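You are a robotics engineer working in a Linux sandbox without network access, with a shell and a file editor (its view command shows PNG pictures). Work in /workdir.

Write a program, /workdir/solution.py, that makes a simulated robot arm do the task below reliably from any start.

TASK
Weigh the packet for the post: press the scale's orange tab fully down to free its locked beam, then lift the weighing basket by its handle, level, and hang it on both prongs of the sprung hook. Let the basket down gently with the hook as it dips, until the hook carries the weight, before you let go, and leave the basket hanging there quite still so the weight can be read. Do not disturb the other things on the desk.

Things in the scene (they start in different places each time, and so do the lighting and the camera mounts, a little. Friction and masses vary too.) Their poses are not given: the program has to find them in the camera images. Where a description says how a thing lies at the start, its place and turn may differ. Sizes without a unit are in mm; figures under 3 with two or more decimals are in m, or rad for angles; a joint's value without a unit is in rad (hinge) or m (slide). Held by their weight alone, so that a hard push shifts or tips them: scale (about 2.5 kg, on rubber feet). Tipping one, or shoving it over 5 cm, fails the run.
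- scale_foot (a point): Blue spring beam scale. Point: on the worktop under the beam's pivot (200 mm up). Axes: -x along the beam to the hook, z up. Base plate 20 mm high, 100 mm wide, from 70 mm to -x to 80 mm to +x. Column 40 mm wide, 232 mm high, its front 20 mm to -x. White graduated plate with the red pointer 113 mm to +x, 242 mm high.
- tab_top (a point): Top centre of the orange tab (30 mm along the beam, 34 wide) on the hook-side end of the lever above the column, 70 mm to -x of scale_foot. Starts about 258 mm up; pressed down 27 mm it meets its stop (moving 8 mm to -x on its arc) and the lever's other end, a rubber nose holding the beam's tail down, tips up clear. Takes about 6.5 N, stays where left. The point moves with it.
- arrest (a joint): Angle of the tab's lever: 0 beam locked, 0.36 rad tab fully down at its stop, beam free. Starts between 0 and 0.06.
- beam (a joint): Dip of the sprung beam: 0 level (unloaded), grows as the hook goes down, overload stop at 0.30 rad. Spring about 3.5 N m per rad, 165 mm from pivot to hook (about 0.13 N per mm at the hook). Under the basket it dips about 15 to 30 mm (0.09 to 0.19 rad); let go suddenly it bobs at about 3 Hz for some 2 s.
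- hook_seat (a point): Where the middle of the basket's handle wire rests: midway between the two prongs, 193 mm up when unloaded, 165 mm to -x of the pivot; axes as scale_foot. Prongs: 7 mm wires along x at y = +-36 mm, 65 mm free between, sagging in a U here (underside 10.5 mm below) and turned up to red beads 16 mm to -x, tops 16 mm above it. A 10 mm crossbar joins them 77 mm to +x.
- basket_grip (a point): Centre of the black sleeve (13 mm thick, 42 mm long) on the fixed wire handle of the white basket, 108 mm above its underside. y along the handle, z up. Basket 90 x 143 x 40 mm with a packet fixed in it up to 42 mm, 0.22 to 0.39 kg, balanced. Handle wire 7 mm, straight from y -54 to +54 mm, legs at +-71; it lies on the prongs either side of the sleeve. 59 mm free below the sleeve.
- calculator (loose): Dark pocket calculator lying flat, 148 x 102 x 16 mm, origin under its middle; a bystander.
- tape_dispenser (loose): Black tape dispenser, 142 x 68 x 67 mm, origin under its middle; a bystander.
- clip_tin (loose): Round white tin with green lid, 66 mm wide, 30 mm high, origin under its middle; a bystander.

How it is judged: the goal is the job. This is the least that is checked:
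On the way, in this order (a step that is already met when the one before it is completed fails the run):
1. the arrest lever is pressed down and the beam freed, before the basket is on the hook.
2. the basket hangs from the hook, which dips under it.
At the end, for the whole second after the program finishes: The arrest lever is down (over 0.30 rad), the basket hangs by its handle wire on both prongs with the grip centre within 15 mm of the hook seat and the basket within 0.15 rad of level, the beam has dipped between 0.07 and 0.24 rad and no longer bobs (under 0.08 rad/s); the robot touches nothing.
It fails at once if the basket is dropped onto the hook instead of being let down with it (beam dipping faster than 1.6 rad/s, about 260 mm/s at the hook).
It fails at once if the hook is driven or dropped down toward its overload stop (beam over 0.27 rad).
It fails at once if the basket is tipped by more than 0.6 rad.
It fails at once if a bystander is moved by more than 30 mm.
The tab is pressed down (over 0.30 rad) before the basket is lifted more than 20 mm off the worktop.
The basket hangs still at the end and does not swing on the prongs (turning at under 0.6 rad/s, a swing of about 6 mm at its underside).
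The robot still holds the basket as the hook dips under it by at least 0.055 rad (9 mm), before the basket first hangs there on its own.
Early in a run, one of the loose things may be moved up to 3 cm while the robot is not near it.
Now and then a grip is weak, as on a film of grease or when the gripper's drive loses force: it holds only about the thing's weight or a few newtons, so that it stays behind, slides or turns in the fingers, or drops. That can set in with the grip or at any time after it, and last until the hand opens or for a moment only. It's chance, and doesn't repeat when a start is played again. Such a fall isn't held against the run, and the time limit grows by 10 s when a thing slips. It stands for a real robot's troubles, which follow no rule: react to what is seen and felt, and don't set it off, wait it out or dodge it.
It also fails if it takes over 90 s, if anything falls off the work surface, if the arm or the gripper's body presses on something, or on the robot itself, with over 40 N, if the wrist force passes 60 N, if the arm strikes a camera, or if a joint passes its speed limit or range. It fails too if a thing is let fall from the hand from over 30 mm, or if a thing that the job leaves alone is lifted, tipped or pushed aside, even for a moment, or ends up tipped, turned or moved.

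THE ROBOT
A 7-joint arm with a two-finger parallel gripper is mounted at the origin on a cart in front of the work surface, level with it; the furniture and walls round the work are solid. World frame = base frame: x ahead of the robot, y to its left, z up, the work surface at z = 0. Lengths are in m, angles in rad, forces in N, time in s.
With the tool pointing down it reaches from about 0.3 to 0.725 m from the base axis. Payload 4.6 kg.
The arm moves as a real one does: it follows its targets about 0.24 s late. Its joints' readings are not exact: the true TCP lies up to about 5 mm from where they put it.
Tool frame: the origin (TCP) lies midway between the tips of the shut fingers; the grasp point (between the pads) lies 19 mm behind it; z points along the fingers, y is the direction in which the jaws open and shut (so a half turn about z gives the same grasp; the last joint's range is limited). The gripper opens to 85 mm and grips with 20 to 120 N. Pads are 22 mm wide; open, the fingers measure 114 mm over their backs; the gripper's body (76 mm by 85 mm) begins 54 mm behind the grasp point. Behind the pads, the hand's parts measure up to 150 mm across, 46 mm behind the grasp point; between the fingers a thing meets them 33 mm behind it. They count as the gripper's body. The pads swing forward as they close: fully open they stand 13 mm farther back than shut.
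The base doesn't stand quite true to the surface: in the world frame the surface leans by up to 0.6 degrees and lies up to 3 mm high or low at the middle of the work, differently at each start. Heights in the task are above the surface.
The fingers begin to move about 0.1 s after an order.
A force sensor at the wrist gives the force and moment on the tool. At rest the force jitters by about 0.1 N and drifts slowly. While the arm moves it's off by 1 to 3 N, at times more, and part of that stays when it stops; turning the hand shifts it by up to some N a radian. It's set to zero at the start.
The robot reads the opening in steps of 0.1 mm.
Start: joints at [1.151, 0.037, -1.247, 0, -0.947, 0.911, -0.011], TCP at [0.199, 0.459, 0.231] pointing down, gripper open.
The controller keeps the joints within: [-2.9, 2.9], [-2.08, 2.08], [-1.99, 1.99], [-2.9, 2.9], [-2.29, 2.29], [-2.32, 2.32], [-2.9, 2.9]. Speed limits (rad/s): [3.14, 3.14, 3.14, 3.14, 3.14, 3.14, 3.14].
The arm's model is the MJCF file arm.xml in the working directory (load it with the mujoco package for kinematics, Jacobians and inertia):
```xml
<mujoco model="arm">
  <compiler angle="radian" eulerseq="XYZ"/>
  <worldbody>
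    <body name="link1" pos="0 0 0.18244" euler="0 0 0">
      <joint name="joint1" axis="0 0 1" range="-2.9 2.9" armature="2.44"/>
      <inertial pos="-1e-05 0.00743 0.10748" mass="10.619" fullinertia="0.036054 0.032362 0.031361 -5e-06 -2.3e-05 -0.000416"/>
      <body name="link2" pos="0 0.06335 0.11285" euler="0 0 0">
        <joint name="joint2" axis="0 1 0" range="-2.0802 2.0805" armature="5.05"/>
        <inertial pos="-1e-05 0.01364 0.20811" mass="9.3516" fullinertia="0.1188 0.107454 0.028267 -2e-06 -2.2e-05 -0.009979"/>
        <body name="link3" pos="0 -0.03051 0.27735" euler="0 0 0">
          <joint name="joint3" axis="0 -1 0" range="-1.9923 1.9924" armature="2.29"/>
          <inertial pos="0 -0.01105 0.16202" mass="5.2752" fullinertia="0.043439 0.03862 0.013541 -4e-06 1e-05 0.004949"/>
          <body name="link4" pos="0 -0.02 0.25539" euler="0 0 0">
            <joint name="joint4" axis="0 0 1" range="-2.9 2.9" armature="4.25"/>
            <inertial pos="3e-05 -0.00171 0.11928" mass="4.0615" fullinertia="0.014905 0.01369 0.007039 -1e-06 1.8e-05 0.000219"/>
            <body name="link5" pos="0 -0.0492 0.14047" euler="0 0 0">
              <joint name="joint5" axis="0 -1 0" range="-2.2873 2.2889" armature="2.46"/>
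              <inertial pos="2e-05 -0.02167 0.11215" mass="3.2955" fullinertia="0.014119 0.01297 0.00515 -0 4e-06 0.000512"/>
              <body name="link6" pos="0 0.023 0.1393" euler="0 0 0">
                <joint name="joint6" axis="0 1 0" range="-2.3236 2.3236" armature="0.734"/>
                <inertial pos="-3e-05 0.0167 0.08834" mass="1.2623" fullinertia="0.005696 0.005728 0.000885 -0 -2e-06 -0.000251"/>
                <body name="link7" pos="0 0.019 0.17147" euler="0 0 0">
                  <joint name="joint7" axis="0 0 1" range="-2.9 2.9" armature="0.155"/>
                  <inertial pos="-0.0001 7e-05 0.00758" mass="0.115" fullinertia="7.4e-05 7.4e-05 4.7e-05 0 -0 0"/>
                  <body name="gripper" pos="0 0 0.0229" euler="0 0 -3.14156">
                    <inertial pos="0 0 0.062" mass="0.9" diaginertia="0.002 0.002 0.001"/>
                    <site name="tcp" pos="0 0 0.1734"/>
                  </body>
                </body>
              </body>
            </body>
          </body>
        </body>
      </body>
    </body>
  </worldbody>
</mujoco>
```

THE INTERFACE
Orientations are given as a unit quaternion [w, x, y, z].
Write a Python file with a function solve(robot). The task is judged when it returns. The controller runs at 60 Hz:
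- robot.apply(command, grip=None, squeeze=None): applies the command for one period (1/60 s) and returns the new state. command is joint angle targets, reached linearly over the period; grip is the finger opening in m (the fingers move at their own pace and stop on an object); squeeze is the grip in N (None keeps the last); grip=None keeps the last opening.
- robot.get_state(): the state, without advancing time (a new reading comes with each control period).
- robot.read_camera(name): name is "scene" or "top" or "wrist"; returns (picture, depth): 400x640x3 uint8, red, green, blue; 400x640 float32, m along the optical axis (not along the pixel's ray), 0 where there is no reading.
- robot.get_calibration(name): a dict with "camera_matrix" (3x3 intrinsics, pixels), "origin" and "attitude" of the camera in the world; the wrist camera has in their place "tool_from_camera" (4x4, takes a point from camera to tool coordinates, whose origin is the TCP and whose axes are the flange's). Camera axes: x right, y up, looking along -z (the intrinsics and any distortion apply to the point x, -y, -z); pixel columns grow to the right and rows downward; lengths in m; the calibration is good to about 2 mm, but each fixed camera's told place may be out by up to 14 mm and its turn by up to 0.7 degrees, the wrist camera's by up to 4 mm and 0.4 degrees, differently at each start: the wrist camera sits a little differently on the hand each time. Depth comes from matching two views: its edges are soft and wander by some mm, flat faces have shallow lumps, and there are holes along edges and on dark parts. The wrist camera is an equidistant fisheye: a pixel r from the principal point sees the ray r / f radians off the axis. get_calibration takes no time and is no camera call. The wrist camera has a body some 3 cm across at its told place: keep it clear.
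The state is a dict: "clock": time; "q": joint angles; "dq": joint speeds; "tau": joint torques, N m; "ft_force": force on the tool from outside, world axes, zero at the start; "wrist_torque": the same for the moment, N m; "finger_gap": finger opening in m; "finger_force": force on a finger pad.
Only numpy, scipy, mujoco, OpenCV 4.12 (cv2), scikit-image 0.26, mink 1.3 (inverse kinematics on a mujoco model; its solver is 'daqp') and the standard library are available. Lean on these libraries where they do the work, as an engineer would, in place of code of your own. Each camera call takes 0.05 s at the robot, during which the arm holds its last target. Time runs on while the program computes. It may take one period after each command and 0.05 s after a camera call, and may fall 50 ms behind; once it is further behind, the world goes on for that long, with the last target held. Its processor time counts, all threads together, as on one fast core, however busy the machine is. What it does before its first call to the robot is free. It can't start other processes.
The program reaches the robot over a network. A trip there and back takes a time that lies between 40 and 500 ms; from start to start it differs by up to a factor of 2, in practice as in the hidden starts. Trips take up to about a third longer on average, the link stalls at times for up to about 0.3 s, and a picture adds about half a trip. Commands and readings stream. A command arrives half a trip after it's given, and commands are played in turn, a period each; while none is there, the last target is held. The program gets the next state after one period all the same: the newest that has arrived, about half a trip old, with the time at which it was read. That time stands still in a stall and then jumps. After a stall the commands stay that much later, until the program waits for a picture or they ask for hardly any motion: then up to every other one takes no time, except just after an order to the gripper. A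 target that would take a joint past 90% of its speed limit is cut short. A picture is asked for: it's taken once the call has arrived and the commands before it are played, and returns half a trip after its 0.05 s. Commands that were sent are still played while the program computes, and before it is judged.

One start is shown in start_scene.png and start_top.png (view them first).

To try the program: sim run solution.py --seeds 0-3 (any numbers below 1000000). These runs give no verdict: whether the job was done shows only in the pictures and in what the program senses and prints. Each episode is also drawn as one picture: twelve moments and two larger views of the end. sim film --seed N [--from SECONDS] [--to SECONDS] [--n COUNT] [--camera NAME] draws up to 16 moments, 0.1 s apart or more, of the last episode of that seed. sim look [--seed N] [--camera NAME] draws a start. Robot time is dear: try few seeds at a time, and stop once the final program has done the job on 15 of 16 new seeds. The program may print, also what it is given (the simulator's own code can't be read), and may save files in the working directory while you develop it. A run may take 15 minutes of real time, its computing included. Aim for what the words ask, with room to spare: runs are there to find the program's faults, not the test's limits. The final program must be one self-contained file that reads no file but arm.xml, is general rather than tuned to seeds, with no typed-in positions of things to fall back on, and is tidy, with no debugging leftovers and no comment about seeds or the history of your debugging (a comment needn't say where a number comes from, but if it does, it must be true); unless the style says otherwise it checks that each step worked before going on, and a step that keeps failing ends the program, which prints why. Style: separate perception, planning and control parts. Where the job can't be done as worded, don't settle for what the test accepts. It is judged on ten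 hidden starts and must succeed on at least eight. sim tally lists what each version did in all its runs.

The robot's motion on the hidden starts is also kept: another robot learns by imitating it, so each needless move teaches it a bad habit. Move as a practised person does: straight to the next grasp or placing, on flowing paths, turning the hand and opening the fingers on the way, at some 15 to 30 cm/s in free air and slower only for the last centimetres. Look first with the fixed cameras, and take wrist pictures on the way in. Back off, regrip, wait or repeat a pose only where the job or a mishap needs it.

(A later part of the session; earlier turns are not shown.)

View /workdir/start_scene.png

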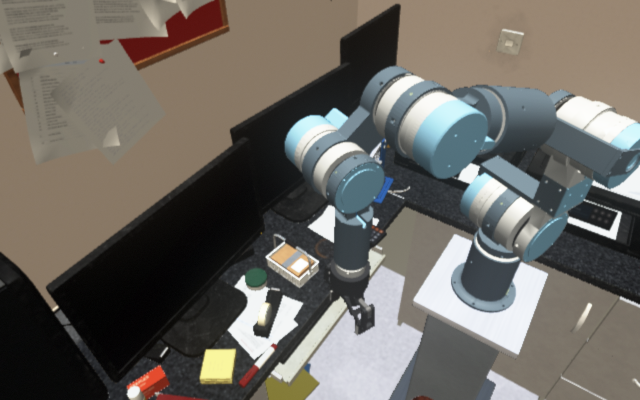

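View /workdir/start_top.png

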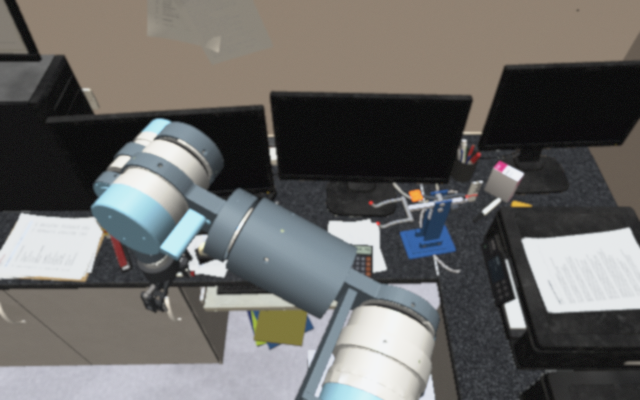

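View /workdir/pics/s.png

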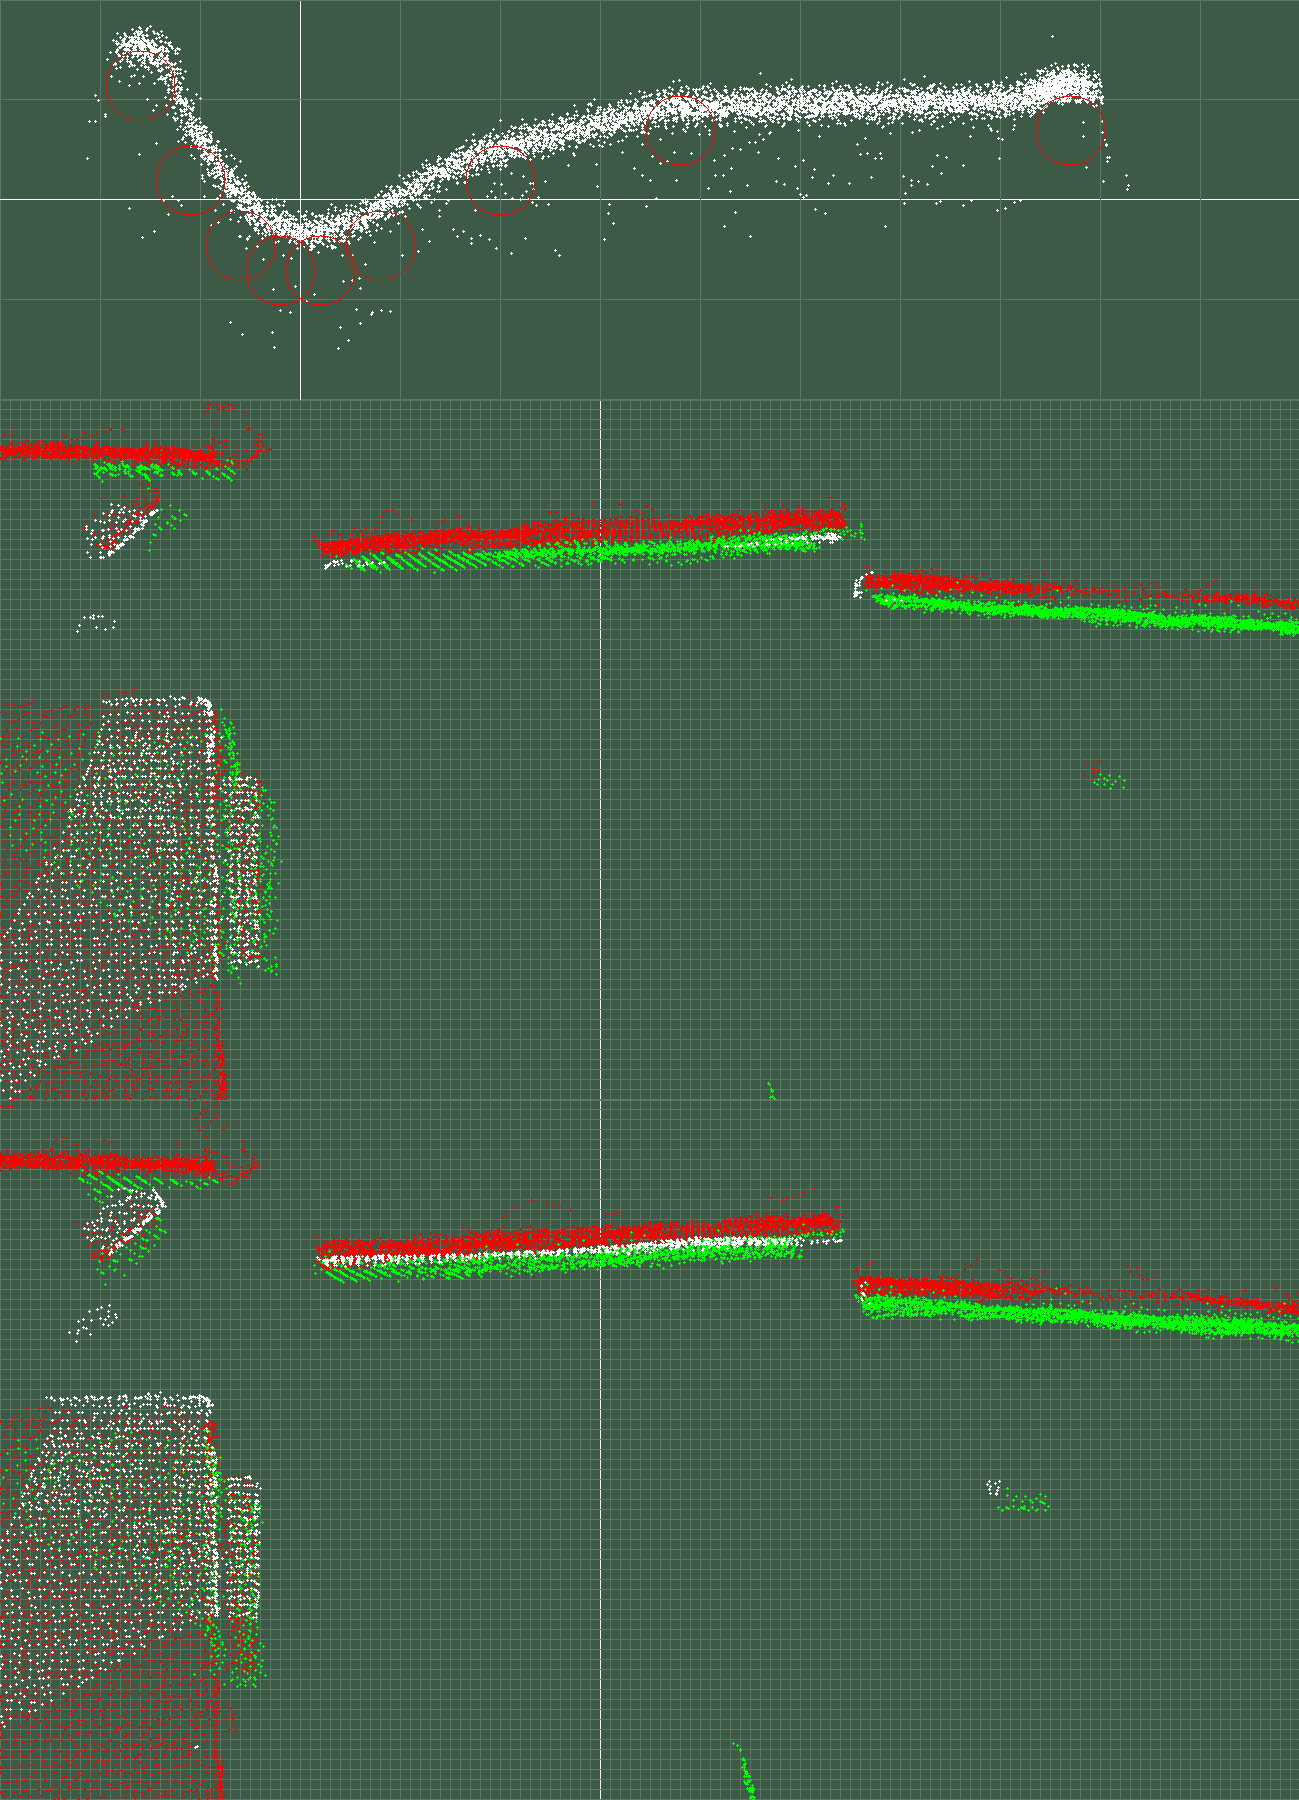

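```bash
cd /workdir; cat > dev/tail.py <<'E'

_solve = solve
def solve(robot):
    import pickle, time
    class R:
        log=[];pics=[]
        def apply(s,c,grip=None,squeeze=None):
            st=robot.apply(c,grip=grip,squeeze=squeeze);s.log.append((np.array(c),grip,st));return st
        def get_state(s): return robot.get_state()
        def get_calibration(s,n): return robot.get_calibration(n)
        def read_camera(s,n):
            a=robot.get_state();r=robot.read_camera(n);s.pics.append((n,robot.get_calibration(n),*r,a,robot.get_state()));return r
    r=R()
    try: _solve(r)
    finally:
        k='%.4f'%abs(robot.get_calibration('top')['origin'][0]);print('log',k)
        pickle.dump((r.log,r.pics),open('/workdir/data/run_%s.pkl'%k,'wb'))
E
cat > dev/go.sh <<'E'
cd /workdir; cat solution.py dev/tail.py > dev/logged.py; sim run dev/logged.py --seeds $1
E
bash dev/go.sh 0-2
```

```text
seed 0: ran (13.04 s, 0.16 s of it while the program computed)
  peaks (forces smoothed over 0.04 s; joint_speed as a share of its limit): {'wrist_N': 24.29, 'joint_speed': 0.51}
  printed:
      3.8 s  hook at [ 0.4697 -0.0777  0.1932] -1.444, lever at 0.00 rad
      6.4 s  tab pressed to its stop (-2.4)
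      6.4 s  basket [0.49  0.187 0.107] lookout [ 0.48  0.2   0.16 -0.79  0.3   0.12] hang 0.13
      9.0 s  basket at [0.5069 0.1844 0.1075] 2.371 tilt 0.009
     11.6 s  hanging the basket: the basket slipped out of the fingers
     11.6 s  stopped: no recovery yet
    log 0.2800
seed 1: ran (20.62 s, 0.23 s of it while the program computed)
  peaks (forces smoothed over 0.04 s; joint_speed as a share of its limit): {'wrist_N': 22.15, 'joint_speed': 0.63}
  printed:
      3.5 s  hook at [ 0.4701 -0.025   0.1905] -1.698, lever at -0.01 rad
      5.7 s  tab pressed to its stop (0.1)
      5.7 s  basket [0.561 0.266 0.092] lookout [0.54 0.25 0.14 1.96 0.15 0.44] hang -0.13
      8.4 s  basket at [0.547  0.2404 0.1041] 1.996 tilt 0.009
     13.2 s  in hand [-0.3  0.4 -0.2] [ 0.001  0.    -0.005] lever 0.350
     16.4 s  hook carries the basket at a dip of 27.4 mm [-1.81 -0.08 -0.21]
     18.5 s  hangs [  3.    0.8 -26.2] [-0.004  0.014 -0.001] 0.014 from [  3.3   0.  -26.4]
     18.7 s  hangs [  3.    0.9 -26.3] [-0.003  0.015  0.   ] 0.015 from [  3.3   0.  -26.4]
     19.0 s  hangs [  3.1   0.7 -26.4] [0.    0.014 0.   ] 0.014 from [  3.3   0.  -26.4]
     19.2 s  hangs [  3.1   1.  -26.4] [ 0.     0.015 -0.   ] 0.015 from [  3.3   0.  -26.4]
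    log 0.2803
seed 2: ran (13.06 s, 0.18 s of it while the program computed)
  peaks (forces smoothed over 0.04 s; joint_speed as a share of its limit): {'wrist_N': 23.6, 'joint_speed': 0.24}
  printed:
      3.7 s  hook at [ 0.4492 -0.0143  0.1897] -1.481, lever at -0.00 rad
      6.3 s  tab pressed to its stop (-1.4)
      6.3 s  basket [0.43  0.268 0.097] lookout [0.42 0.27 0.15 1.57 0.   0.12] hang 0.09
      8.9 s  basket at [0.4485 0.2479 0.1055] 1.679 tilt 0.011
     11.6 s  hanging the basket: the hand met something unexpected
     11.6 s  stopped: no recovery yet
    log 0.2993
seed 0 drawn, picture: /workdir/pics/film_15_0.png
seed 1 drawn, picture: /workdir/pics/film_15_1.png
seed 2 drawn, picture: /workdir/pics/film_15_2.png
3 run
```

```bash
cd /workdir/dev; cat > plot.py <<'E'
import sys
from util import *
def plot(k,t0,t1):
    log,pics=pickle.load(open('/workdir/data/run_%s.pkl'%k,'rb'))
    t=np.array([l[2]['clock'] for l in log]);m=(t>t0)&(t<t1)
    P=np.array([fk(l[2]['q'])[:3,3] for l in log]);F=np.array([l[2]['ft_force'] for l in log]);M=np.array([l[2]['wrist_torque'] for l in log])
    g=np.array([[l[2]['finger_gap']*1e3,l[2]['finger_force']] for l in log]);v=np.r_[0,np.linalg.norm(np.diff(P,axis=0),axis=1)/np.maximum(np.diff(t),1/120)]
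    rows=[]
    for nm,Y,lo,hi in(('z,speed',np.c_[P[:,2],v],0,.4),('F',F,-10,10),('M',M,-1,1),('gap,ff',g,0,80)):
        o=np.full((220,900,3),255,np.uint8)
        for s in np.arange(np.ceil(t0),t1): x=int((s-t0)/(t1-t0)*900);cv2.line(o,(x,0),(x,220),(220,)*3);cv2.putText(o,'%d'%s,(x,215),0,.4,(0,0,0))
        for a in np.linspace(lo,hi,5): y=int(219-(a-lo)/(hi-lo)*219);cv2.line(o,(0,y),(900,y),(200,)*3);cv2.putText(o,'%g'%round(a,2),(0,y+10),0,.35,(0,0,0))
        for y,c in zip(Y.T,((255,0,0),(0,160,0),(0,0,255))): cv2.polylines(o,[np.c_[(t[m]-t0)/(t1-t0)*900,219-(y[m]-lo)/(hi-lo)*219].astype(np.int32)],False,c)
        cv2.putText(o,k+' '+nm,(60,14),0,.5,(0,0,0));rows.append(o)
    return np.vstack(rows)
a=sys.argv[1:];save('p',np.hstack([plot(s.split(':')[0],*map(float,s.split(':')[1:])) for s in a]))
E
python plot.py 0.2800:8:12 0.2993:8:12; cp ../pics/p.png ../pics/p1.png; python plot.py 0.2803:0:10 0.2803:9:20
```

View /workdir/pics/p1.png

View /workdir/pics/p.png

View /workdir/pics/film_15_1.png

View /workdir/pics/film_15_2.png

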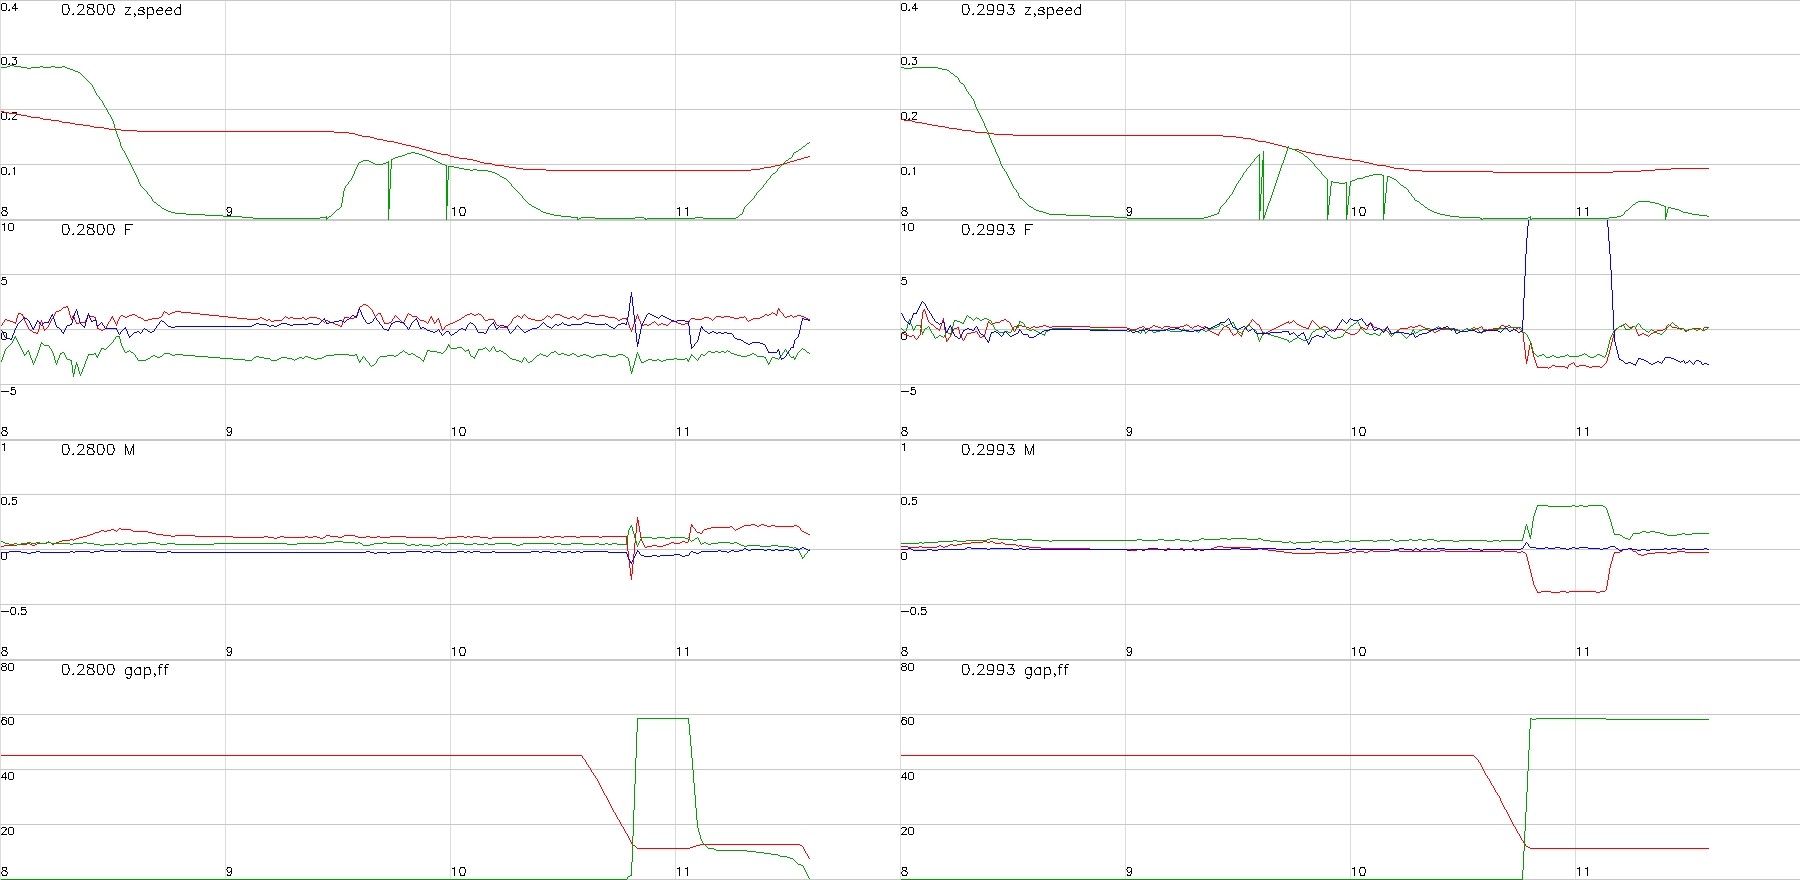

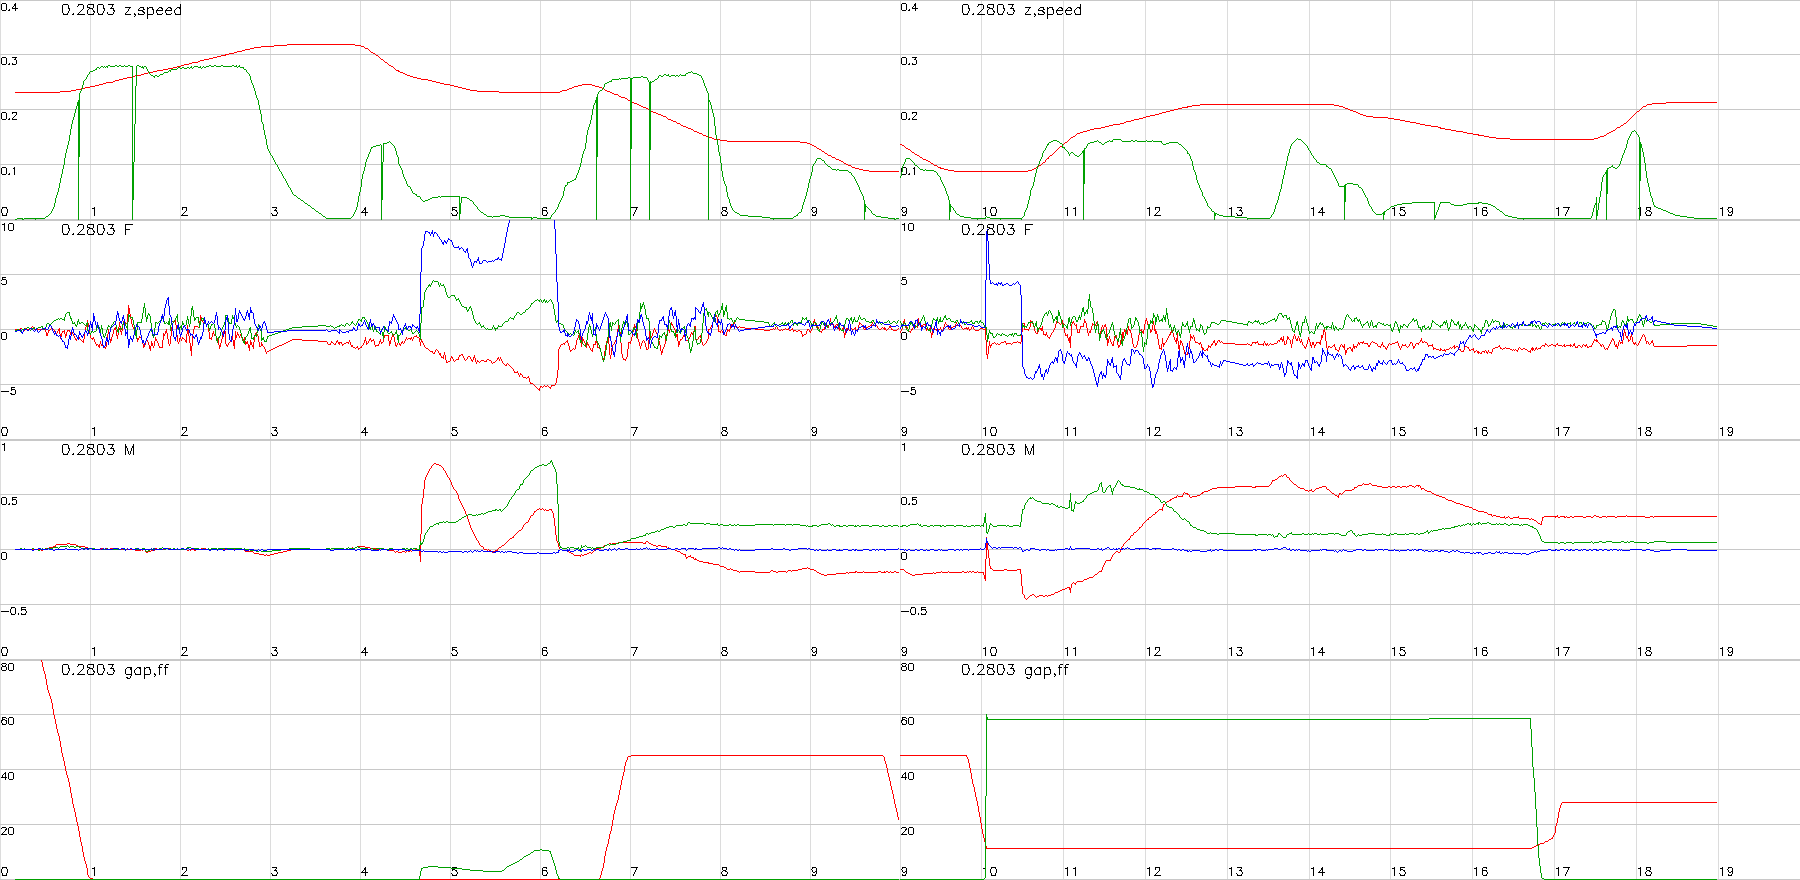

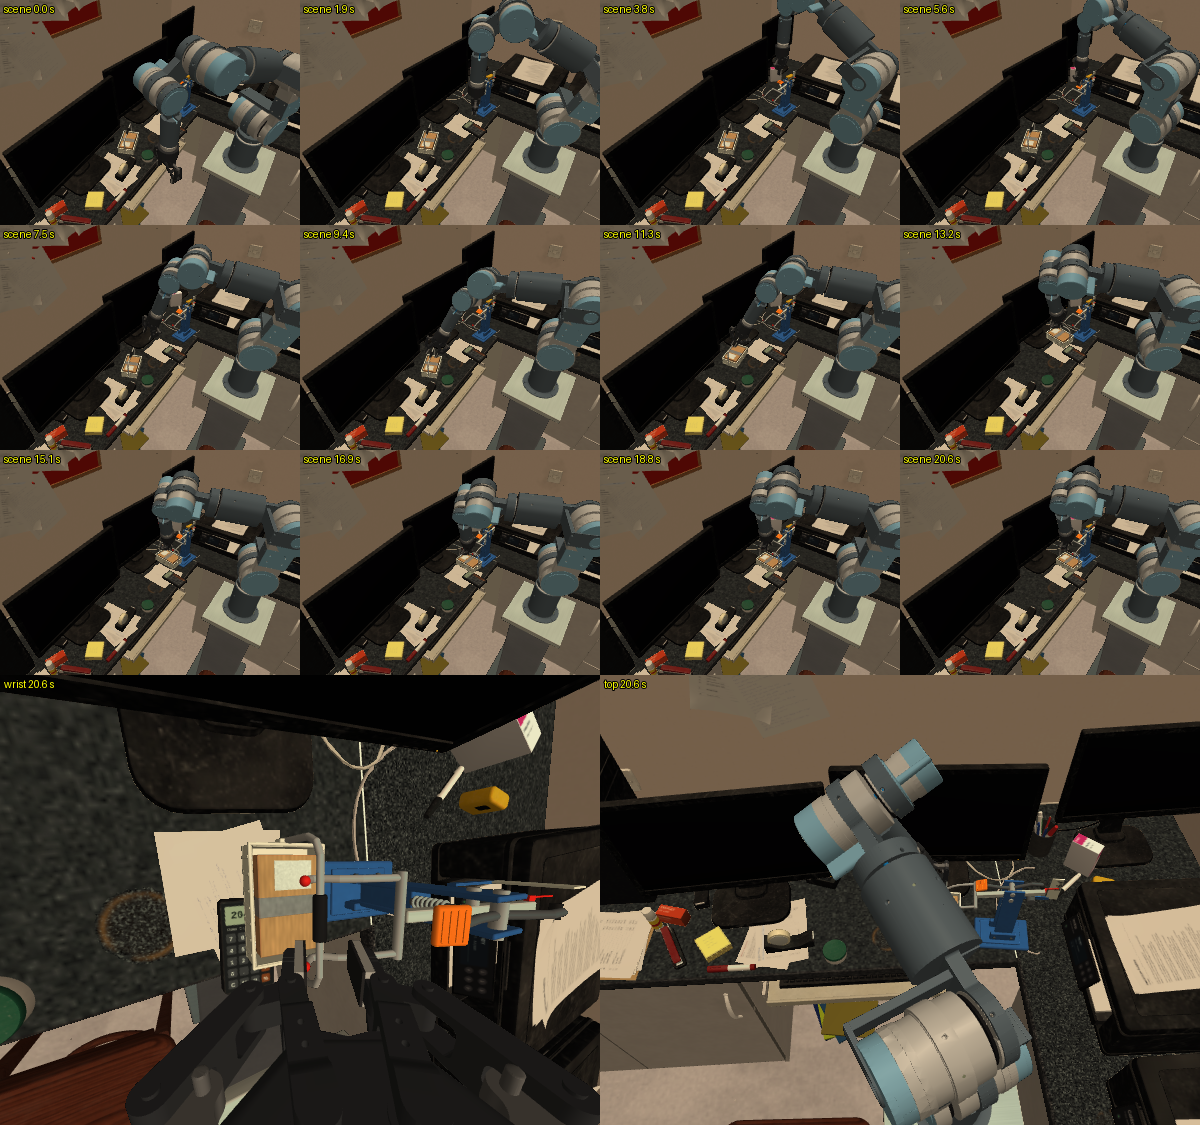

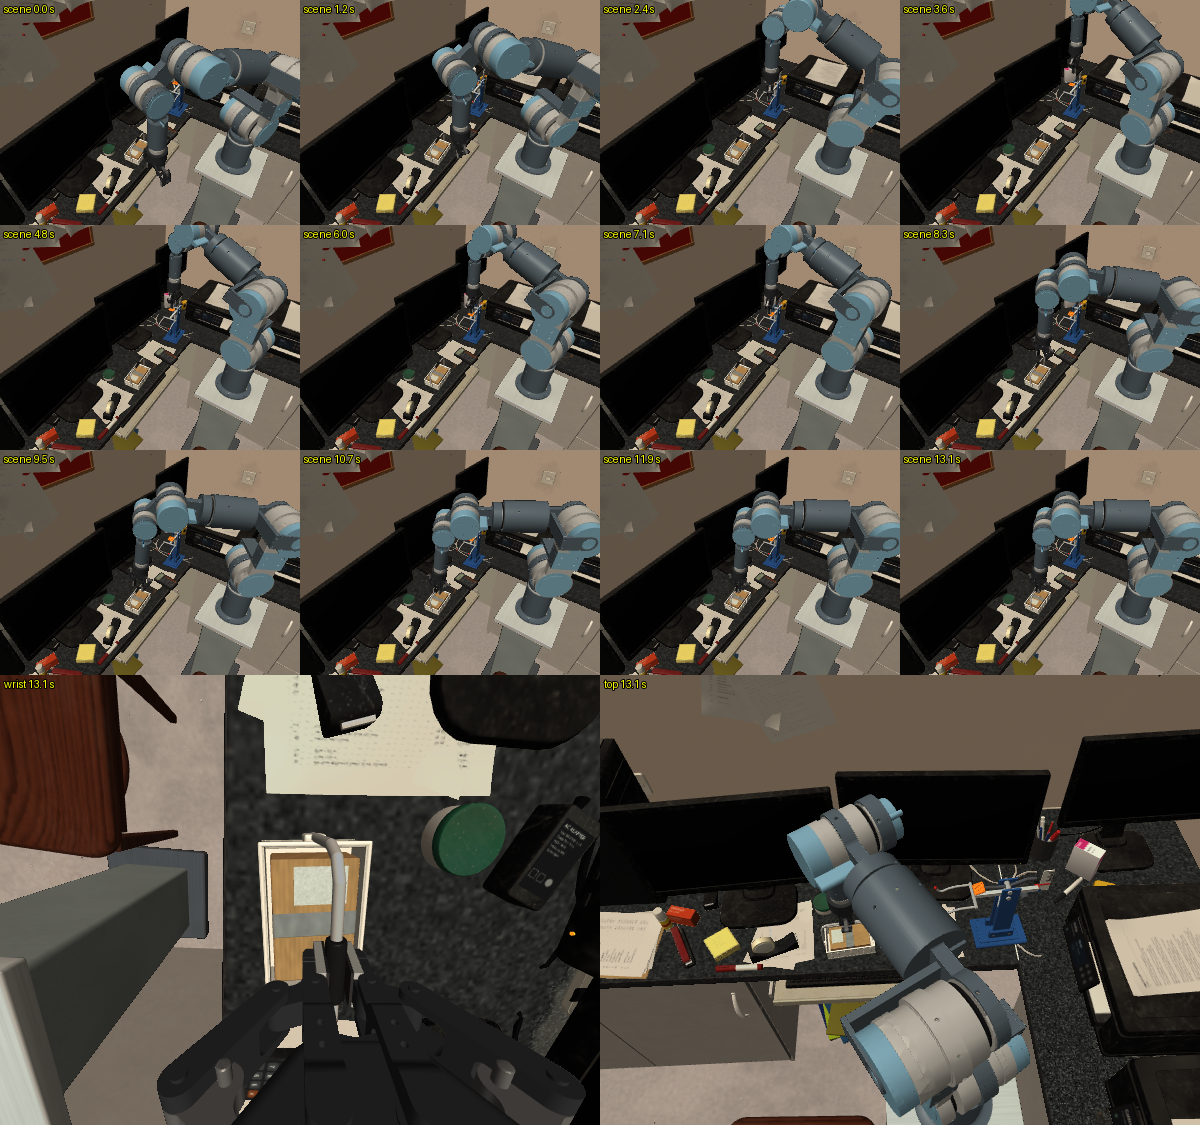

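```bash
cd /workdir; python - <<'E'
s=open('solution.py').read()
def rep(a,b):
    global s
    assert s.count(a)==1,a
    s=s.replace(a,b)
def between(a,b,new):
    global s
    i=s.index(a);j=s.index(b,i) if b else len(s);s=s[:i]+new+s[j:]

rep('''    return np.array([x - PAD_FACE_X, centres[best], root - PAD_ROOT_Z])''',
'''    return np.array([x - PAD_FACE_X, centres[best], root - PAD_ROOT_Z])''')
rep('''COARSE_TO_FINE = (''','''ORANGE = (6, 120, 130), (28, 255, 255)              # HSV bounds
BLUE = (95, 100, 30), (125, 255, 255)
TAN = (9, 55, 100), (26, 190, 255)
ICP_GATES = (''')
s=s.replace("coloured((6, 120, 130), (28, 255, 255))","coloured(*ORANGE)").replace("coloured((95, 100, 30), (125, 255, 255))","coloured(*BLUE)").replace("coloured((9, 55, 100), (26, 190, 255))","coloured(*TAN)")
rep("def fit(self, T, points, eye, gates):","def fit(self, T, points, eye):")
rep("for gate in gates:","for gate in ICP_GATES:")
rep("def fit_hook(view, guess, gates=COARSE_TO_FINE):","def fit_hook(view, guess):")
rep("view.eye, gates)","view.eye)");rep("view.eye, COARSE_TO_FINE)","view.eye)")
rep('''    packet = view.points[view.near(guess[:3, 3], 0.05, 0.02, 0.18) & view.smooth
                         & view.coloured(*TAN)]
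    packet = thinned(packet, 600)
''','''    packet = view.points[view.near(guess[:3, 3], 0.05, 0.02, 0.18) & view.smooth & view.coloured(*TAN)]
    if len(packet) < 100:
        raise Mishap("too little of the packet is in sight")
    packet = thinned(packet, 600)
''')
rep("    return frame([tab[0], tab[1], SEAT_HEIGHT + TAB_TOP[2]], np.arctan2(axis[1], axis[0])) @ frame(-TAB_TOP)",
    "    return frame([tab[0], tab[1], SEAT_HEIGHT + TAB_TOP[2]], np.arctan2(axis[1], axis[0])) @ frame(-TAB_TOP)")
between("    points = thinned(view.points[view.near(tab, 0.14","    hook = fit_hook(view, max",
'''    points = thinned(view.points[view.near(tab, 0.14, tab[2] - 0.075, tab[2] - 0.02) & view.smooth], 500)
    angles = (0.03,) if tab[2] > SEAT_HEIGHT + TAB_TOP[2] - 0.008 else (0.03, 0.13, 0.23, 0.33)
    guesses = [frame(tab, heading(rough) + turn) @ frame(-dipped(TAB_TOP, LEVER_PIVOT, angle))
               for turn, angle in product(np.arange(-0.5, 0.51, 0.05), angles)]
''')
between("def find_obstacles(","# ======================================================================== planning",
'''def standing_points(view, links):
    """A thinned cloud of what stands well above the desk, apart from the arm."""
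    cell = 0.008
    mask = view.near((0, 0), 0.85, 0.055, 0.6) & view.smooth
    points = view.points[::2, ::2][mask[::2, ::2]]
    keys = np.floor(points / cell).astype(np.int64) @ [1, 1000, 1000000]
    points = points[np.unique(keys, return_index=True)[1]].astype(float)
    points = points[np.hypot(points[:, 0], points[:, 1]) > 0.28]
    if len(links):
        points = points[cKDTree(links).query(points, distance_upper_bound=0.14)[0] > 0.14]
    return points[cKDTree(points).query(points, 6, distance_upper_bound=0.02)[0][:, -1] < 0.02]


def without_scale(points, hook):
    return points[np.any(np.abs(local(hook, points) - [0.13, 0, -0.06]) > [0.18, 0.056, 0.18], axis=1)]


def without_basket(points, basket):
    return points[np.any(np.abs(local(basket, points) - [0, 0, -0.04]) > [0.09, 0.06, 0.075], axis=1)]


''')
rep("TURN_SPEED = 1.4","TURN_SPEED = 1.5")
rep("THREAD_HEIGHT = 0.036 ","THREAD_HEIGHT = 0.034 ")
rep('''class Obstacles:
    def __init__(self, *clouds):
        self.tree = cKDTree(np.vstack([np.empty((0, 3)), *clouds]))
''','''class Obstacles:
    def __init__(self, *clouds):
        self.tree = cKDTree(np.vstack(clouds))
''')
rep('''def carried_spheres(hold):''','''def prongs_of(hook):
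    return Obstacles(moved(hook, HOOK.spheres[::10, :3]))


def carried_spheres(hold):''')
rep("    prongs = Obstacles(moved(hook, HOOK.spheres[::10, :3]))\n    options","    prongs = prongs_of(hook)\n    options")
rep('''def plan_threading(''','''def plan_reach(start, end, hook, obstacles):
    """Legs for the empty hand, staying high until it is past the prongs."""
    legs = []
    way = np.linalg.norm(end[:2] - start[:2])
    if np.linalg.norm(start[:2] - hook[:2, 3]) < 0.12 and way > 0.12:
        past = np.linalg.norm(hook[:2, 3] - start[:2]) + 0.06
        start = start + min(past / way, 0.8) * (end - start)
        start[2] = max(start[2], hook[2, 3] + 0.055)
        legs.append(Leg(start, FREE_SPEED))
    via = plan_via(start, end, lambda poses: obstacles.crowding(poses, HAND_SPHERES, 0.04))
    return legs + [Leg(via, FREE_SPEED), Leg(end, FREE_SPEED)]


def plan_carry(basket, hook, hold, entry, obstacles):
    """Legs that lift the basket off the desk, clear of the prongs, and bring it before the hook."""
    legs = []
    basket = levelled(basket)
    x, y, _ = local(hook, basket[:3, 3])
    if x > -0.075 and abs(y) < 0.12:
        basket[:3, 3] += 0.025 * UP
        legs.append(Leg(grasp_pose(basket, hold), 0.1))
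        basket[:3, 3] -= (x + 0.1) * hook[:3, 0]
        legs.append(Leg(grasp_pose(basket, hold), 0.15))
    basket[2, 3] = SLEEVE_HEIGHT + 0.07
    raised = grasp_pose(basket, hold)
    spheres = carried_spheres(hold)
    via = plan_via(raised, entry, lambda poses: obstacles.crowding(poses, HAND_SPHERES, 0.04)
                   + obstacles.crowding(poses, spheres, 0.025))
    return legs + [Leg(raised, 0.15), Leg(via, CARRY_SPEED), Leg(entry, CARRY_SPEED)]


def plan_threading(''')
between("    def step(self, pose","    def wait(self",
'''    def step(self, pose):
        """One period of the path, with the target a little ahead along it."""
        self.target = pose + LEAD * (pose - self.pose) / PERIOD
        self.pose = pose
        state = self.robot.apply(self.kinematics.joints(self.target), grip=self.opening, squeeze=self.squeeze)
        self.opening = self.squeeze = None
        if state["clock"] > self.state["clock"]:
            self.readings.append(state)
        self.state = state

    def follow(self, legs, rounding=0.5, stop=None, limit=20.0):
        """Move along the legs. Returns False if stop() ended the move early."""
        for pose in trajectory(self.pose, legs, rounding):
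            self.step(pose)
            if np.linalg.norm(self.force(3)) > limit:
                self.give_way()
                raise Mishap("the hand met something unexpected")
            if stop is not None and stop():
                self.pose = self.target
                return False
        return True

    def give_way(self):
        """Take the target back to where the hand was last felt to be, eased off along the force."""
        force = self.force(3)
        felt = shifted(hand_pose(self.hand, self.pose[3]), 0.008 * force / np.linalg.norm(force))
        for pose in np.linspace(self.target, felt, 10):
            self.pose = pose
            self.step(pose)
        self.wait(0.6)

''')
rep('''        self.pose = hand_pose(self.hand''','''        self.pose = self.target = hand_pose(self.hand''')
rep("FORCE_LIMIT = 35.0\n","")
between("# ============================================================================= job",None,
'''# ============================================================================= job

ATTEMPTS = 4
APPROACH_GAP = 0.045
HOOK_GAP = 0.028                    # opening between the prongs
SQUEEZE = 50.0
HELD_GAP = (0.009, 0.017)


class Job:
    def __init__(self, robot):
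        self.arm = Arm(robot, Kinematics())
        self.cameras = {name: Camera(robot.get_calibration(name)) for name in ("top", "scene", "wrist")}
        self.top_cloud = self.spotted = None    # from the first look
        self.room = self.near_hook = None       # obstacles: from all cameras, from the wrist's alone
        self.hook = self.basket = self.hold = None
        self.empty_force = None                 # the sensor's reading without the basket
        self.trail = []                         # the hand's poses since it took the basket

    def say(self, text):
        print(f"{self.arm.state['clock']:5.1f} s  {text}")

    def run(self):
        self.insist("finding the scale", self.find_scale, self.find_scale)
        self.insist("freeing the beam", self.free_beam, self.free_beam)
        self.insist("hanging the basket", self.weigh, self.weigh_again)

    def insist(self, name, first, again):
        for step in [first] + [again] * (ATTEMPTS - 1):
            try:
                return step()
            except Mishap as mishap:
                self.say(f"{name}: {mishap}")
        raise Failure(f"{name} failed {ATTEMPTS} times")

    # ---- looking

    def look(self, name):
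        if name == "wrist":
            self.arm.settle()
        return View(self.cameras[name], *self.arm.picture(name), self.arm.hand)

    def look_and_calibrate(self):
        """A wrist view with the fingers shut, the camera's mount corrected by where they show."""
        camera = self.cameras["wrist"]
        self.arm.settle()
        picture, depth = self.arm.picture("wrist")
        camera.mount[:3, 3] -= wrist_mount_error(camera, picture, depth)
        return View(camera, picture, depth, self.arm.hand)

    def find_scale(self):
        view = self.look("top")
        self.hook = self.spotted = spot_scale(view)
        self.top_cloud = without_scale(standing_points(view, self.arm.links), self.hook)

    def survey(self, scene, wrist):
        """Find the basket and map the obstacles, with the fixed cameras' clouds shifted onto the wrist's."""
        seen = spot_basket(scene)
        self.basket = frame([*seen[:2, 3], SLEEVE_HEIGHT], heading(seen))
        try:
            close = measure_basket(wrist)
            if np.linalg.norm(close[:3, 3] - seen[:3, 3]) < 0.05 and abs(close[:3, 0] @ seen[:3, 0]) > 0.96:
                self.basket = levelled(close)
        except Mishap:
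            pass                                # the basket may lie outside the wrist picture
        top_shift = moved(self.hook, TAB_TOP) - moved(self.spotted, TAB_TOP)
        clouds = [standing_points(wrist, []), self.top_cloud + top_shift,
                  standing_points(scene, self.arm.links) + self.basket[:3, 3] - seen[:3, 3]]
        clouds = [without_basket(without_scale(cloud, self.hook), self.basket) for cloud in clouds]
        self.room, self.near_hook = Obstacles(*clouds), Obstacles(clouds[0])

    # ---- the tab

    def free_beam(self):
        self.arm.grip(0.0, SQUEEZE)
        self.arm.follow([Leg(plan_tab_lookout(self.hook, Obstacles(self.top_cloud)), FREE_SPEED)], rounding=0.6)
        scene, wrist = self.look("scene"), self.look_and_calibrate()
        self.hook, angle = measure_scale(wrist, self.hook)
        self.survey(scene, wrist)
        self.say(f"hook at {self.hook[:3, 3].round(3)}, turned {heading(self.hook):.2f}, lever at {angle:.2f} rad")
        self.press_tab(angle)

    def press_tab(self, start_angle):
        """Push the tab down along its arc, the last millimetres slowly, until its stop is felt."""
        arm = self.arm
        arc = [press_pose(self.hook, angle, arm.pose[3:]) for angle in np.linspace(start_angle, LEVER_STOP, 6)]
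        rest, bottom = arm.force(3)[2], arc[-1][2]
        legs = [Leg(shifted(arc[0], 0.008 * UP), 0.15), *(Leg(pose, 0.04) for pose in arc),
                Leg(shifted(arc[-1], -0.007 * UP), 0.006)]
        if arm.follow(legs, rounding=0.3, limit=32.0,
                      stop=lambda: arm.force(2)[2] - rest > 12.0 and arm.hand[2, 3] < bottom + 0.003):
            raise Mishap("the tab's stop was not felt")
        self.say(f"tab pressed to its stop, felt {(bottom - arm.hand[2, 3]) * 1000:+.1f} mm past the place seen")

    # ---- the basket

    def weigh(self):
        off_tab = shifted(self.arm.pose, 0.025 * UP)
        self.hold = plan_hold(self.basket, self.hook, off_tab[3], self.room)
        self.look_at_basket([Leg(off_tab, 0.12)])
        self.take_basket([])
        self.hang_from_desk()

    def weigh_again(self):
        """Go on from wherever a mishap has left the basket: in the hand, on the desk or on the hook."""
        if self.trail:
            self.put_back()
        self.find_basket_again()
        if tilt(self.basket) > 0.6:
            raise Failure("the basket has tipped over")
        if self.basket[2, 3] > SLEEVE_HEIGHT + 0.035:
            self.hang_afresh()
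            return
        self.hold = plan_hold(self.basket, self.hook, self.arm.pose[3], self.room)
        above = backed_off(grasp_pose(self.basket, self.hold), 0.06)
        self.arm.grip(APPROACH_GAP)
        if np.abs(above - self.arm.pose)[3:].max() > 0.5 or np.linalg.norm((above - self.arm.pose)[:2]) > 0.08:
            self.look_at_basket([])
            self.take_basket([])
        else:
            self.take_basket([Leg(above, 0.2)])
        self.hang_from_desk()

    def look_at_basket(self, legs):
        """Go on from the legs to just above the sleeve, opening the fingers on the way, and measure."""
        arm = self.arm
        leaving = arm.pose
        lookout = backed_off(grasp_pose(self.basket, self.hold), 0.07)
        legs = legs + plan_reach(legs[-1].pose if legs else leaving, lookout, self.hook, self.room)

        def open_when_away():
            if np.linalg.norm((arm.pose - leaving)[:3]) > 0.04:
                arm.grip(APPROACH_GAP)

        arm.follow(legs, stop=open_when_away, limit=40.0)
        self.basket = measure_basket(self.look("wrist"))

    def find_basket_again(self):
        arm = self.arm
        at_hook = np.linalg.norm(arm.pose[:2] - self.hook[:2, 3]) < 0.06
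        arm.grip(HOOK_GAP if at_hook else APPROACH_GAP)
        arm.wait(1.0, lambda: arm.gap > HOOK_GAP - 0.004)
        rise = (self.hook[2, 3] + 0.05 if at_hook else SLEEVE_HEIGHT + 0.06) - arm.pose[2]
        if rise > 0.01:
            arm.follow([Leg(backed_off(arm.pose, rise), 0.15)], rounding=0.35)
        try:
            self.basket = self.watch_until_still(measure_basket)
        except Mishap:
            self.basket = spot_basket(self.look("scene"))
            self.hold = plan_hold(self.basket, self.hook, arm.pose[3], self.room)
            self.look_at_basket([])

    def watch_until_still(self, measure):
        """The basket's frame, once two wrist pictures in a row agree on it."""
        before = measure(self.look("wrist"))
        deadline = self.arm.state["clock"] + 8.0
        while self.arm.state["clock"] < deadline:
            basket = facing(measure(self.look("wrist")), heading(before))
            change = basket - before
            if np.linalg.norm(change[:3, 2]) < 0.012 and abs(change[2, 3]) < 0.0007:
                return basket
            before = basket
        raise Mishap("the basket does not come to rest")

    def take_basket(self, legs):
        arm = self.arm
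        grasp = grasp_pose(self.basket, self.hold)
        self.say(f"basket at {self.basket[:3, 3].round(3)}, hand turned and leaning {grasp[3:].round(2)}")
        arm.follow(legs + [Leg(backed_off(grasp, 0.035), 0.15), Leg(grasp, 0.09)], rounding=0.35)
        arm.grip(0.0, SQUEEZE)
        arm.wait(1.5, lambda: arm.gap < 0.021)
        self.empty_force = arm.force(24)
        arm.wait(0.6, lambda: not self.grip_is_weak())
        if self.grip_is_weak() or not HELD_GAP[0] < arm.gap < HELD_GAP[1]:
            raise Mishap("the fingers have no firm hold on the sleeve")
        self.trail = [grasp]

    def grip_is_weak(self):
        return self.arm.state["finger_force"] < 0.5 * SQUEEZE

    def keep_track(self):
        """Note where the basket has been carried, and that it is still between the fingers."""
        self.trail.append(self.arm.pose)
        if self.arm.gap < HELD_GAP[0]:
            self.trail = []
            self.arm.pose = self.arm.target
            raise Mishap("the basket slipped out of the fingers")

    def put_back(self):
        """Take the basket back the way it came and set it down by feel."""
        arm, trail, self.trail = self.arm, self.trail, []
        origin = trail[0]
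        height = min(0.025, max(pose[2] for pose in trail) - origin[2])
        way = [pose for pose in trail[::-12] if np.linalg.norm((pose - origin)[:3]) > 0.04]

        def lost():
            return arm.gap < HELD_GAP[0]

        if arm.follow([Leg(pose, 0.18) for pose in way + [shifted(origin, height * UP)]], stop=lost, limit=30.0):
            arm.follow([Leg(origin, 0.015)], rounding=0.2, limit=40.0,
                       stop=lambda: lost() or (arm.force(3) - self.empty_force)[2] > 2.0)

    def hang_from_desk(self):
        arm, hold = self.arm, self.hold
        entry = plan_threading(self.hook, hold, self.near_hook)[0][0]
        legs = plan_carry(self.basket, self.hook, hold, entry, self.room)
        if not arm.follow(legs, rounding=0.6, stop=lambda: self.keep_track() or self.grip_is_weak()):
            raise Mishap("the grip has gone weak")

        view = self.look("wrist")
        self.keep_track()
        expected = view.hand @ np.linalg.inv(hold.hand)
        basket = fit_basket(view, expected)
        slide = np.linalg.norm((basket - expected)[:3, 3])
        turn = tilt(np.linalg.inv(expected) @ basket)
        self.say(f"before the hook, the basket is {slide * 1000:.1f} mm and {turn:.2f} rad off its place in the hand")
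        if slide > 0.008 or turn > 0.12 or self.grip_is_weak():
            raise Mishap("the basket is not held firmly")
        self.hold = hold._replace(hand=np.linalg.inv(basket) @ view.hand)
        try:
            h = fit_hook(view, self.hook)
            self.say(f"DBG hook again {(local(self.hook, h[:3, 3]) * 1000).round(1)} {heading(h) - heading(self.hook):.3f}")
        except Mishap as m:
            self.say(f"DBG {m}")

        (_, at_beads, over_seat), side = plan_threading(self.hook, self.hold, self.near_hook)
        self.let_down([Leg(at_beads, 0.15), Leg(over_seat, 0.1)], side)
        self.let_go()

    def hang_afresh(self):
        """The basket has come to rest on the hook, but not as it should: lift it and let it down."""
        self.hold = self.hold._replace(grasp_yaw=self.hold.hang_yaw)
        self.take_basket([])
        (_, _, over_seat), side = plan_threading(self.hook, self.hold, self.near_hook)
        lifted = np.r_[self.arm.pose[:2], over_seat[2], self.arm.pose[3:]]
        self.let_down([Leg(lifted, 0.06), Leg(over_seat, 0.06)], side)
        self.let_go()

    def let_down(self, legs, side):
        """Follow the legs to above the seat, then sink with the hook until it carries the weight."""
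        arm, hook, hold = self.arm, self.hook, self.hold
        dip, speed, estimates = -0.014, 0.0, deque(maxlen=18)
        level = hang_pose(hook, hold, [0, side, 0])
        arm.follow(legs + [Leg(shifted(level, -dip * UP), 0.07)], rounding=0.35, stop=self.keep_track, limit=12.0)
        for _ in range(round(6.0 / PERIOD)):
            felt_dip = level[2] - arm.hand[2, 3]
            in_hand = (self.empty_force - arm.state["ft_force"])[2]
            estimates.append(felt_dip + in_hand / HOOK_RATE)
            balance = np.mean(estimates)
            if dip > 0.006 and abs(balance - felt_dip) < 0.001 and abs(balance - dip) < 0.001:
                self.say(f"the hook carries the basket, {dip * 1000:.1f} mm down")
                return
            speed += 0.2 * (np.clip(4 * (min(balance, 0.038) - dip), -0.015, 0.03) - speed)
            dip += speed * PERIOD
            arm.step(hang_pose(hook, hold, seat_at(dip, side) if dip > 0 else [0, side, -dip]))
            self.keep_track()
        raise Mishap("the hook did not take the weight")

    def let_go(self):
        """Ease the fingers open, draw them out, and see that the basket hangs right and still."""
        arm = self.arm
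        expected = arm.hand @ np.linalg.inv(self.hold.hand)
        self.trail = []
        for opening in np.linspace(arm.gap, arm.gap + 0.004, 15):
            arm.grip(opening)
            arm.step(arm.pose)
        arm.grip(HOOK_GAP)
        if not arm.wait(1.5, lambda: arm.gap > HELD_GAP[1]):
            raise Mishap("the fingers did not open")
        arm.follow([Leg(backed_off(arm.pose, 0.03), 0.1), Leg(backed_off(arm.pose, 0.075), 0.18)], rounding=0.35)

        basket = self.watch_until_still(lambda view: fit_basket(view, expected))
        place = local(self.hook, basket[:3, 3])
        off_seat = np.linalg.norm(place - seat_at(-place[2], 0))
        self.say(f"the basket hangs still, {-place[2] * 1000:.1f} mm down, {off_seat * 1000:.1f} mm off the seat, "
                 f"{tilt(basket):.3f} rad off level")
        if off_seat > 0.013 or tilt(basket) > 0.12 or not 0.011 < -place[2] < 0.04:
            raise Mishap("the basket does not hang right")


def solve(robot):
    job = Job(robot)
    try:
        job.run()
    except Failure as failure:
        job.say(f"stopped: {failure}")
''')
rep('''    @property
    def gap(self):''','''    @property
    def links(self):
        return self.kinematics.links(self.state["q"])

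    @property
    def gap(self):''')
open('solution.py','w').write(s)
E
bash dev/go.sh 2-5
```

```text
seed 2: ran (19.99 s, 0.32 s of it while the program computed)
  peaks (forces smoothed over 0.04 s; joint_speed as a share of its limit): {'wrist_N': 24.91, 'joint_speed': 0.39}
  printed:
      3.9 s  hook at [ 0.452 -0.014  0.189], turned -1.48, lever at -0.01 rad
      5.9 s  tab pressed to its stop, felt +0.4 mm past the place seen
      8.6 s  basket at [0.448 0.248 0.105], hand turned and leaning [1.67 0.01 0.12]
     13.0 s  before the hook, the basket is 1.0 mm and 0.00 rad off its place in the hand
     13.0 s  DBG hook again [-1.2 -1.   0.4] -0.010
     16.1 s  the hook carries the basket, 17.9 mm down
     18.5 s  the basket hangs still, 20.8 mm down, 1.1 mm off the seat, 0.004 rad off level
    log 0.2993
seed 3: ran (24.28 s, 0.31 s of it while the program computed)
  peaks (forces smoothed over 0.04 s; joint_speed as a share of its limit): {'wrist_N': 25.52, 'joint_speed': 0.37}
  printed:
      3.7 s  hook at [ 0.426 -0.049  0.187], turned -1.64, lever at 0.04 rad
      5.8 s  tab pressed to its stop, felt +0.9 mm past the place seen
      8.5 s  basket at [0.449 0.242 0.101], hand turned and leaning [-0.47  0.31  0.11]
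     10.6 s  hanging the basket: the grip has gone weak
     12.9 s  basket at [0.445 0.242 0.102], hand turned and leaning [-0.47  0.01  0.11]
     17.4 s  before the hook, the basket is 0.5 mm and 0.00 rad off its place in the hand
     17.4 s  DBG hook again [-0.2  1.9 -1.3] -0.007
     20.6 s  the hook carries the basket, 20.2 mm down
     22.8 s  the basket hangs still, 21.8 mm down, 1.1 mm off the seat, 0.010 rad off level
    log 0.2950
seed 4: ran (54.6 s, 0.78 s of it while the program computed)
  peaks (forces smoothed over 0.04 s; joint_speed as a share of its limit): {'wrist_N': 40.73, 'joint_speed': 0.87}
  printed:
      3.9 s  hook at [ 0.582 -0.076  0.193], turned -1.97, lever at 0.01 rad
      6.1 s  tab pressed to its stop, felt +1.0 mm past the place seen
      9.0 s  basket at [0.497 0.208 0.107], hand turned and leaning [0.29 0.44 0.12]
     13.8 s  before the hook, the basket is 1.7 mm and 0.01 rad off its place in the hand
     13.8 s  DBG hook again [-1.4  0.2 -0.4] 0.000
     15.6 s  hanging the basket: the hand met something unexpected
     22.3 s  basket at [0.459 0.202 0.107], hand turned and leaning [-0.2   0.44  0.13]
     26.6 s  before the hook, the basket is 0.8 mm and 0.00 rad off its place in the hand
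     26.6 s  DBG hook again [-1.7  0.4 -0.3] 0.001
     28.4 s  hanging the basket: the hand met something unexpected
     33.8 s  basket at [0.434 0.204 0.108], hand turned and leaning [-0.68  0.44  0.13]
     38.5 s  before the hook, the basket is 3.7 mm and 0.01 rad off its place in the hand
     38.5 s  DBG hook again [-1.8  0.6 -0.3] -0.001
     40.4 s  hanging the basket: the hand met something unexpected
     46.8 s  basket at [0.42  0.22  0.108], hand turned and leaning [-0.69  0.44  0.13]
     51.3 s  before the hook, the basket is 0.6 mm and 0.00 rad off its place in the hand
     51.3 s  DBG hook again [-1.9  0.3 -0.4] -0.003
     53.0 s  hanging the basket: the hand met something unexpected
     53.0 s  stopped: hanging the basket failed 4 times
    log 0.2797
seed 5: ran (20.42 s, 0.24 s of it while the program computed)
  peaks (forces smoothed over 0.04 s; joint_speed as a share of its limit): {'wrist_N': 25.0, 'joint_speed': 0.23}
  printed:
      3.8 s  hook at [ 0.481 -0.003  0.189], turned -1.83, lever at 0.01 rad
      6.0 s  tab pressed to its stop, felt +1.7 mm past the place seen
      8.8 s  basket at [0.513 0.315 0.106], hand turned and leaning [0.59 0.3  0.11]
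     13.3 s  before the hook, the basket is 1.3 mm and 0.01 rad off its place in the hand
     13.3 s  DBG hook again [-1.1  0.1 -0.8] 0.002
     16.7 s  the hook carries the basket, 26.4 mm down
     19.0 s  the basket hangs still, 25.9 mm down, 1.0 mm off the seat, 0.004 rad off level
    log 0.3107
seed 2 drawn, picture: /workdir/pics/film_19_2.png
seed 3 drawn, picture: /workdir/pics/film_19_3.png
seed 4 drawn, picture: /workdir/pics/film_19_4.png
seed 5 drawn, picture: /workdir/pics/film_19_5.png
4 run
```

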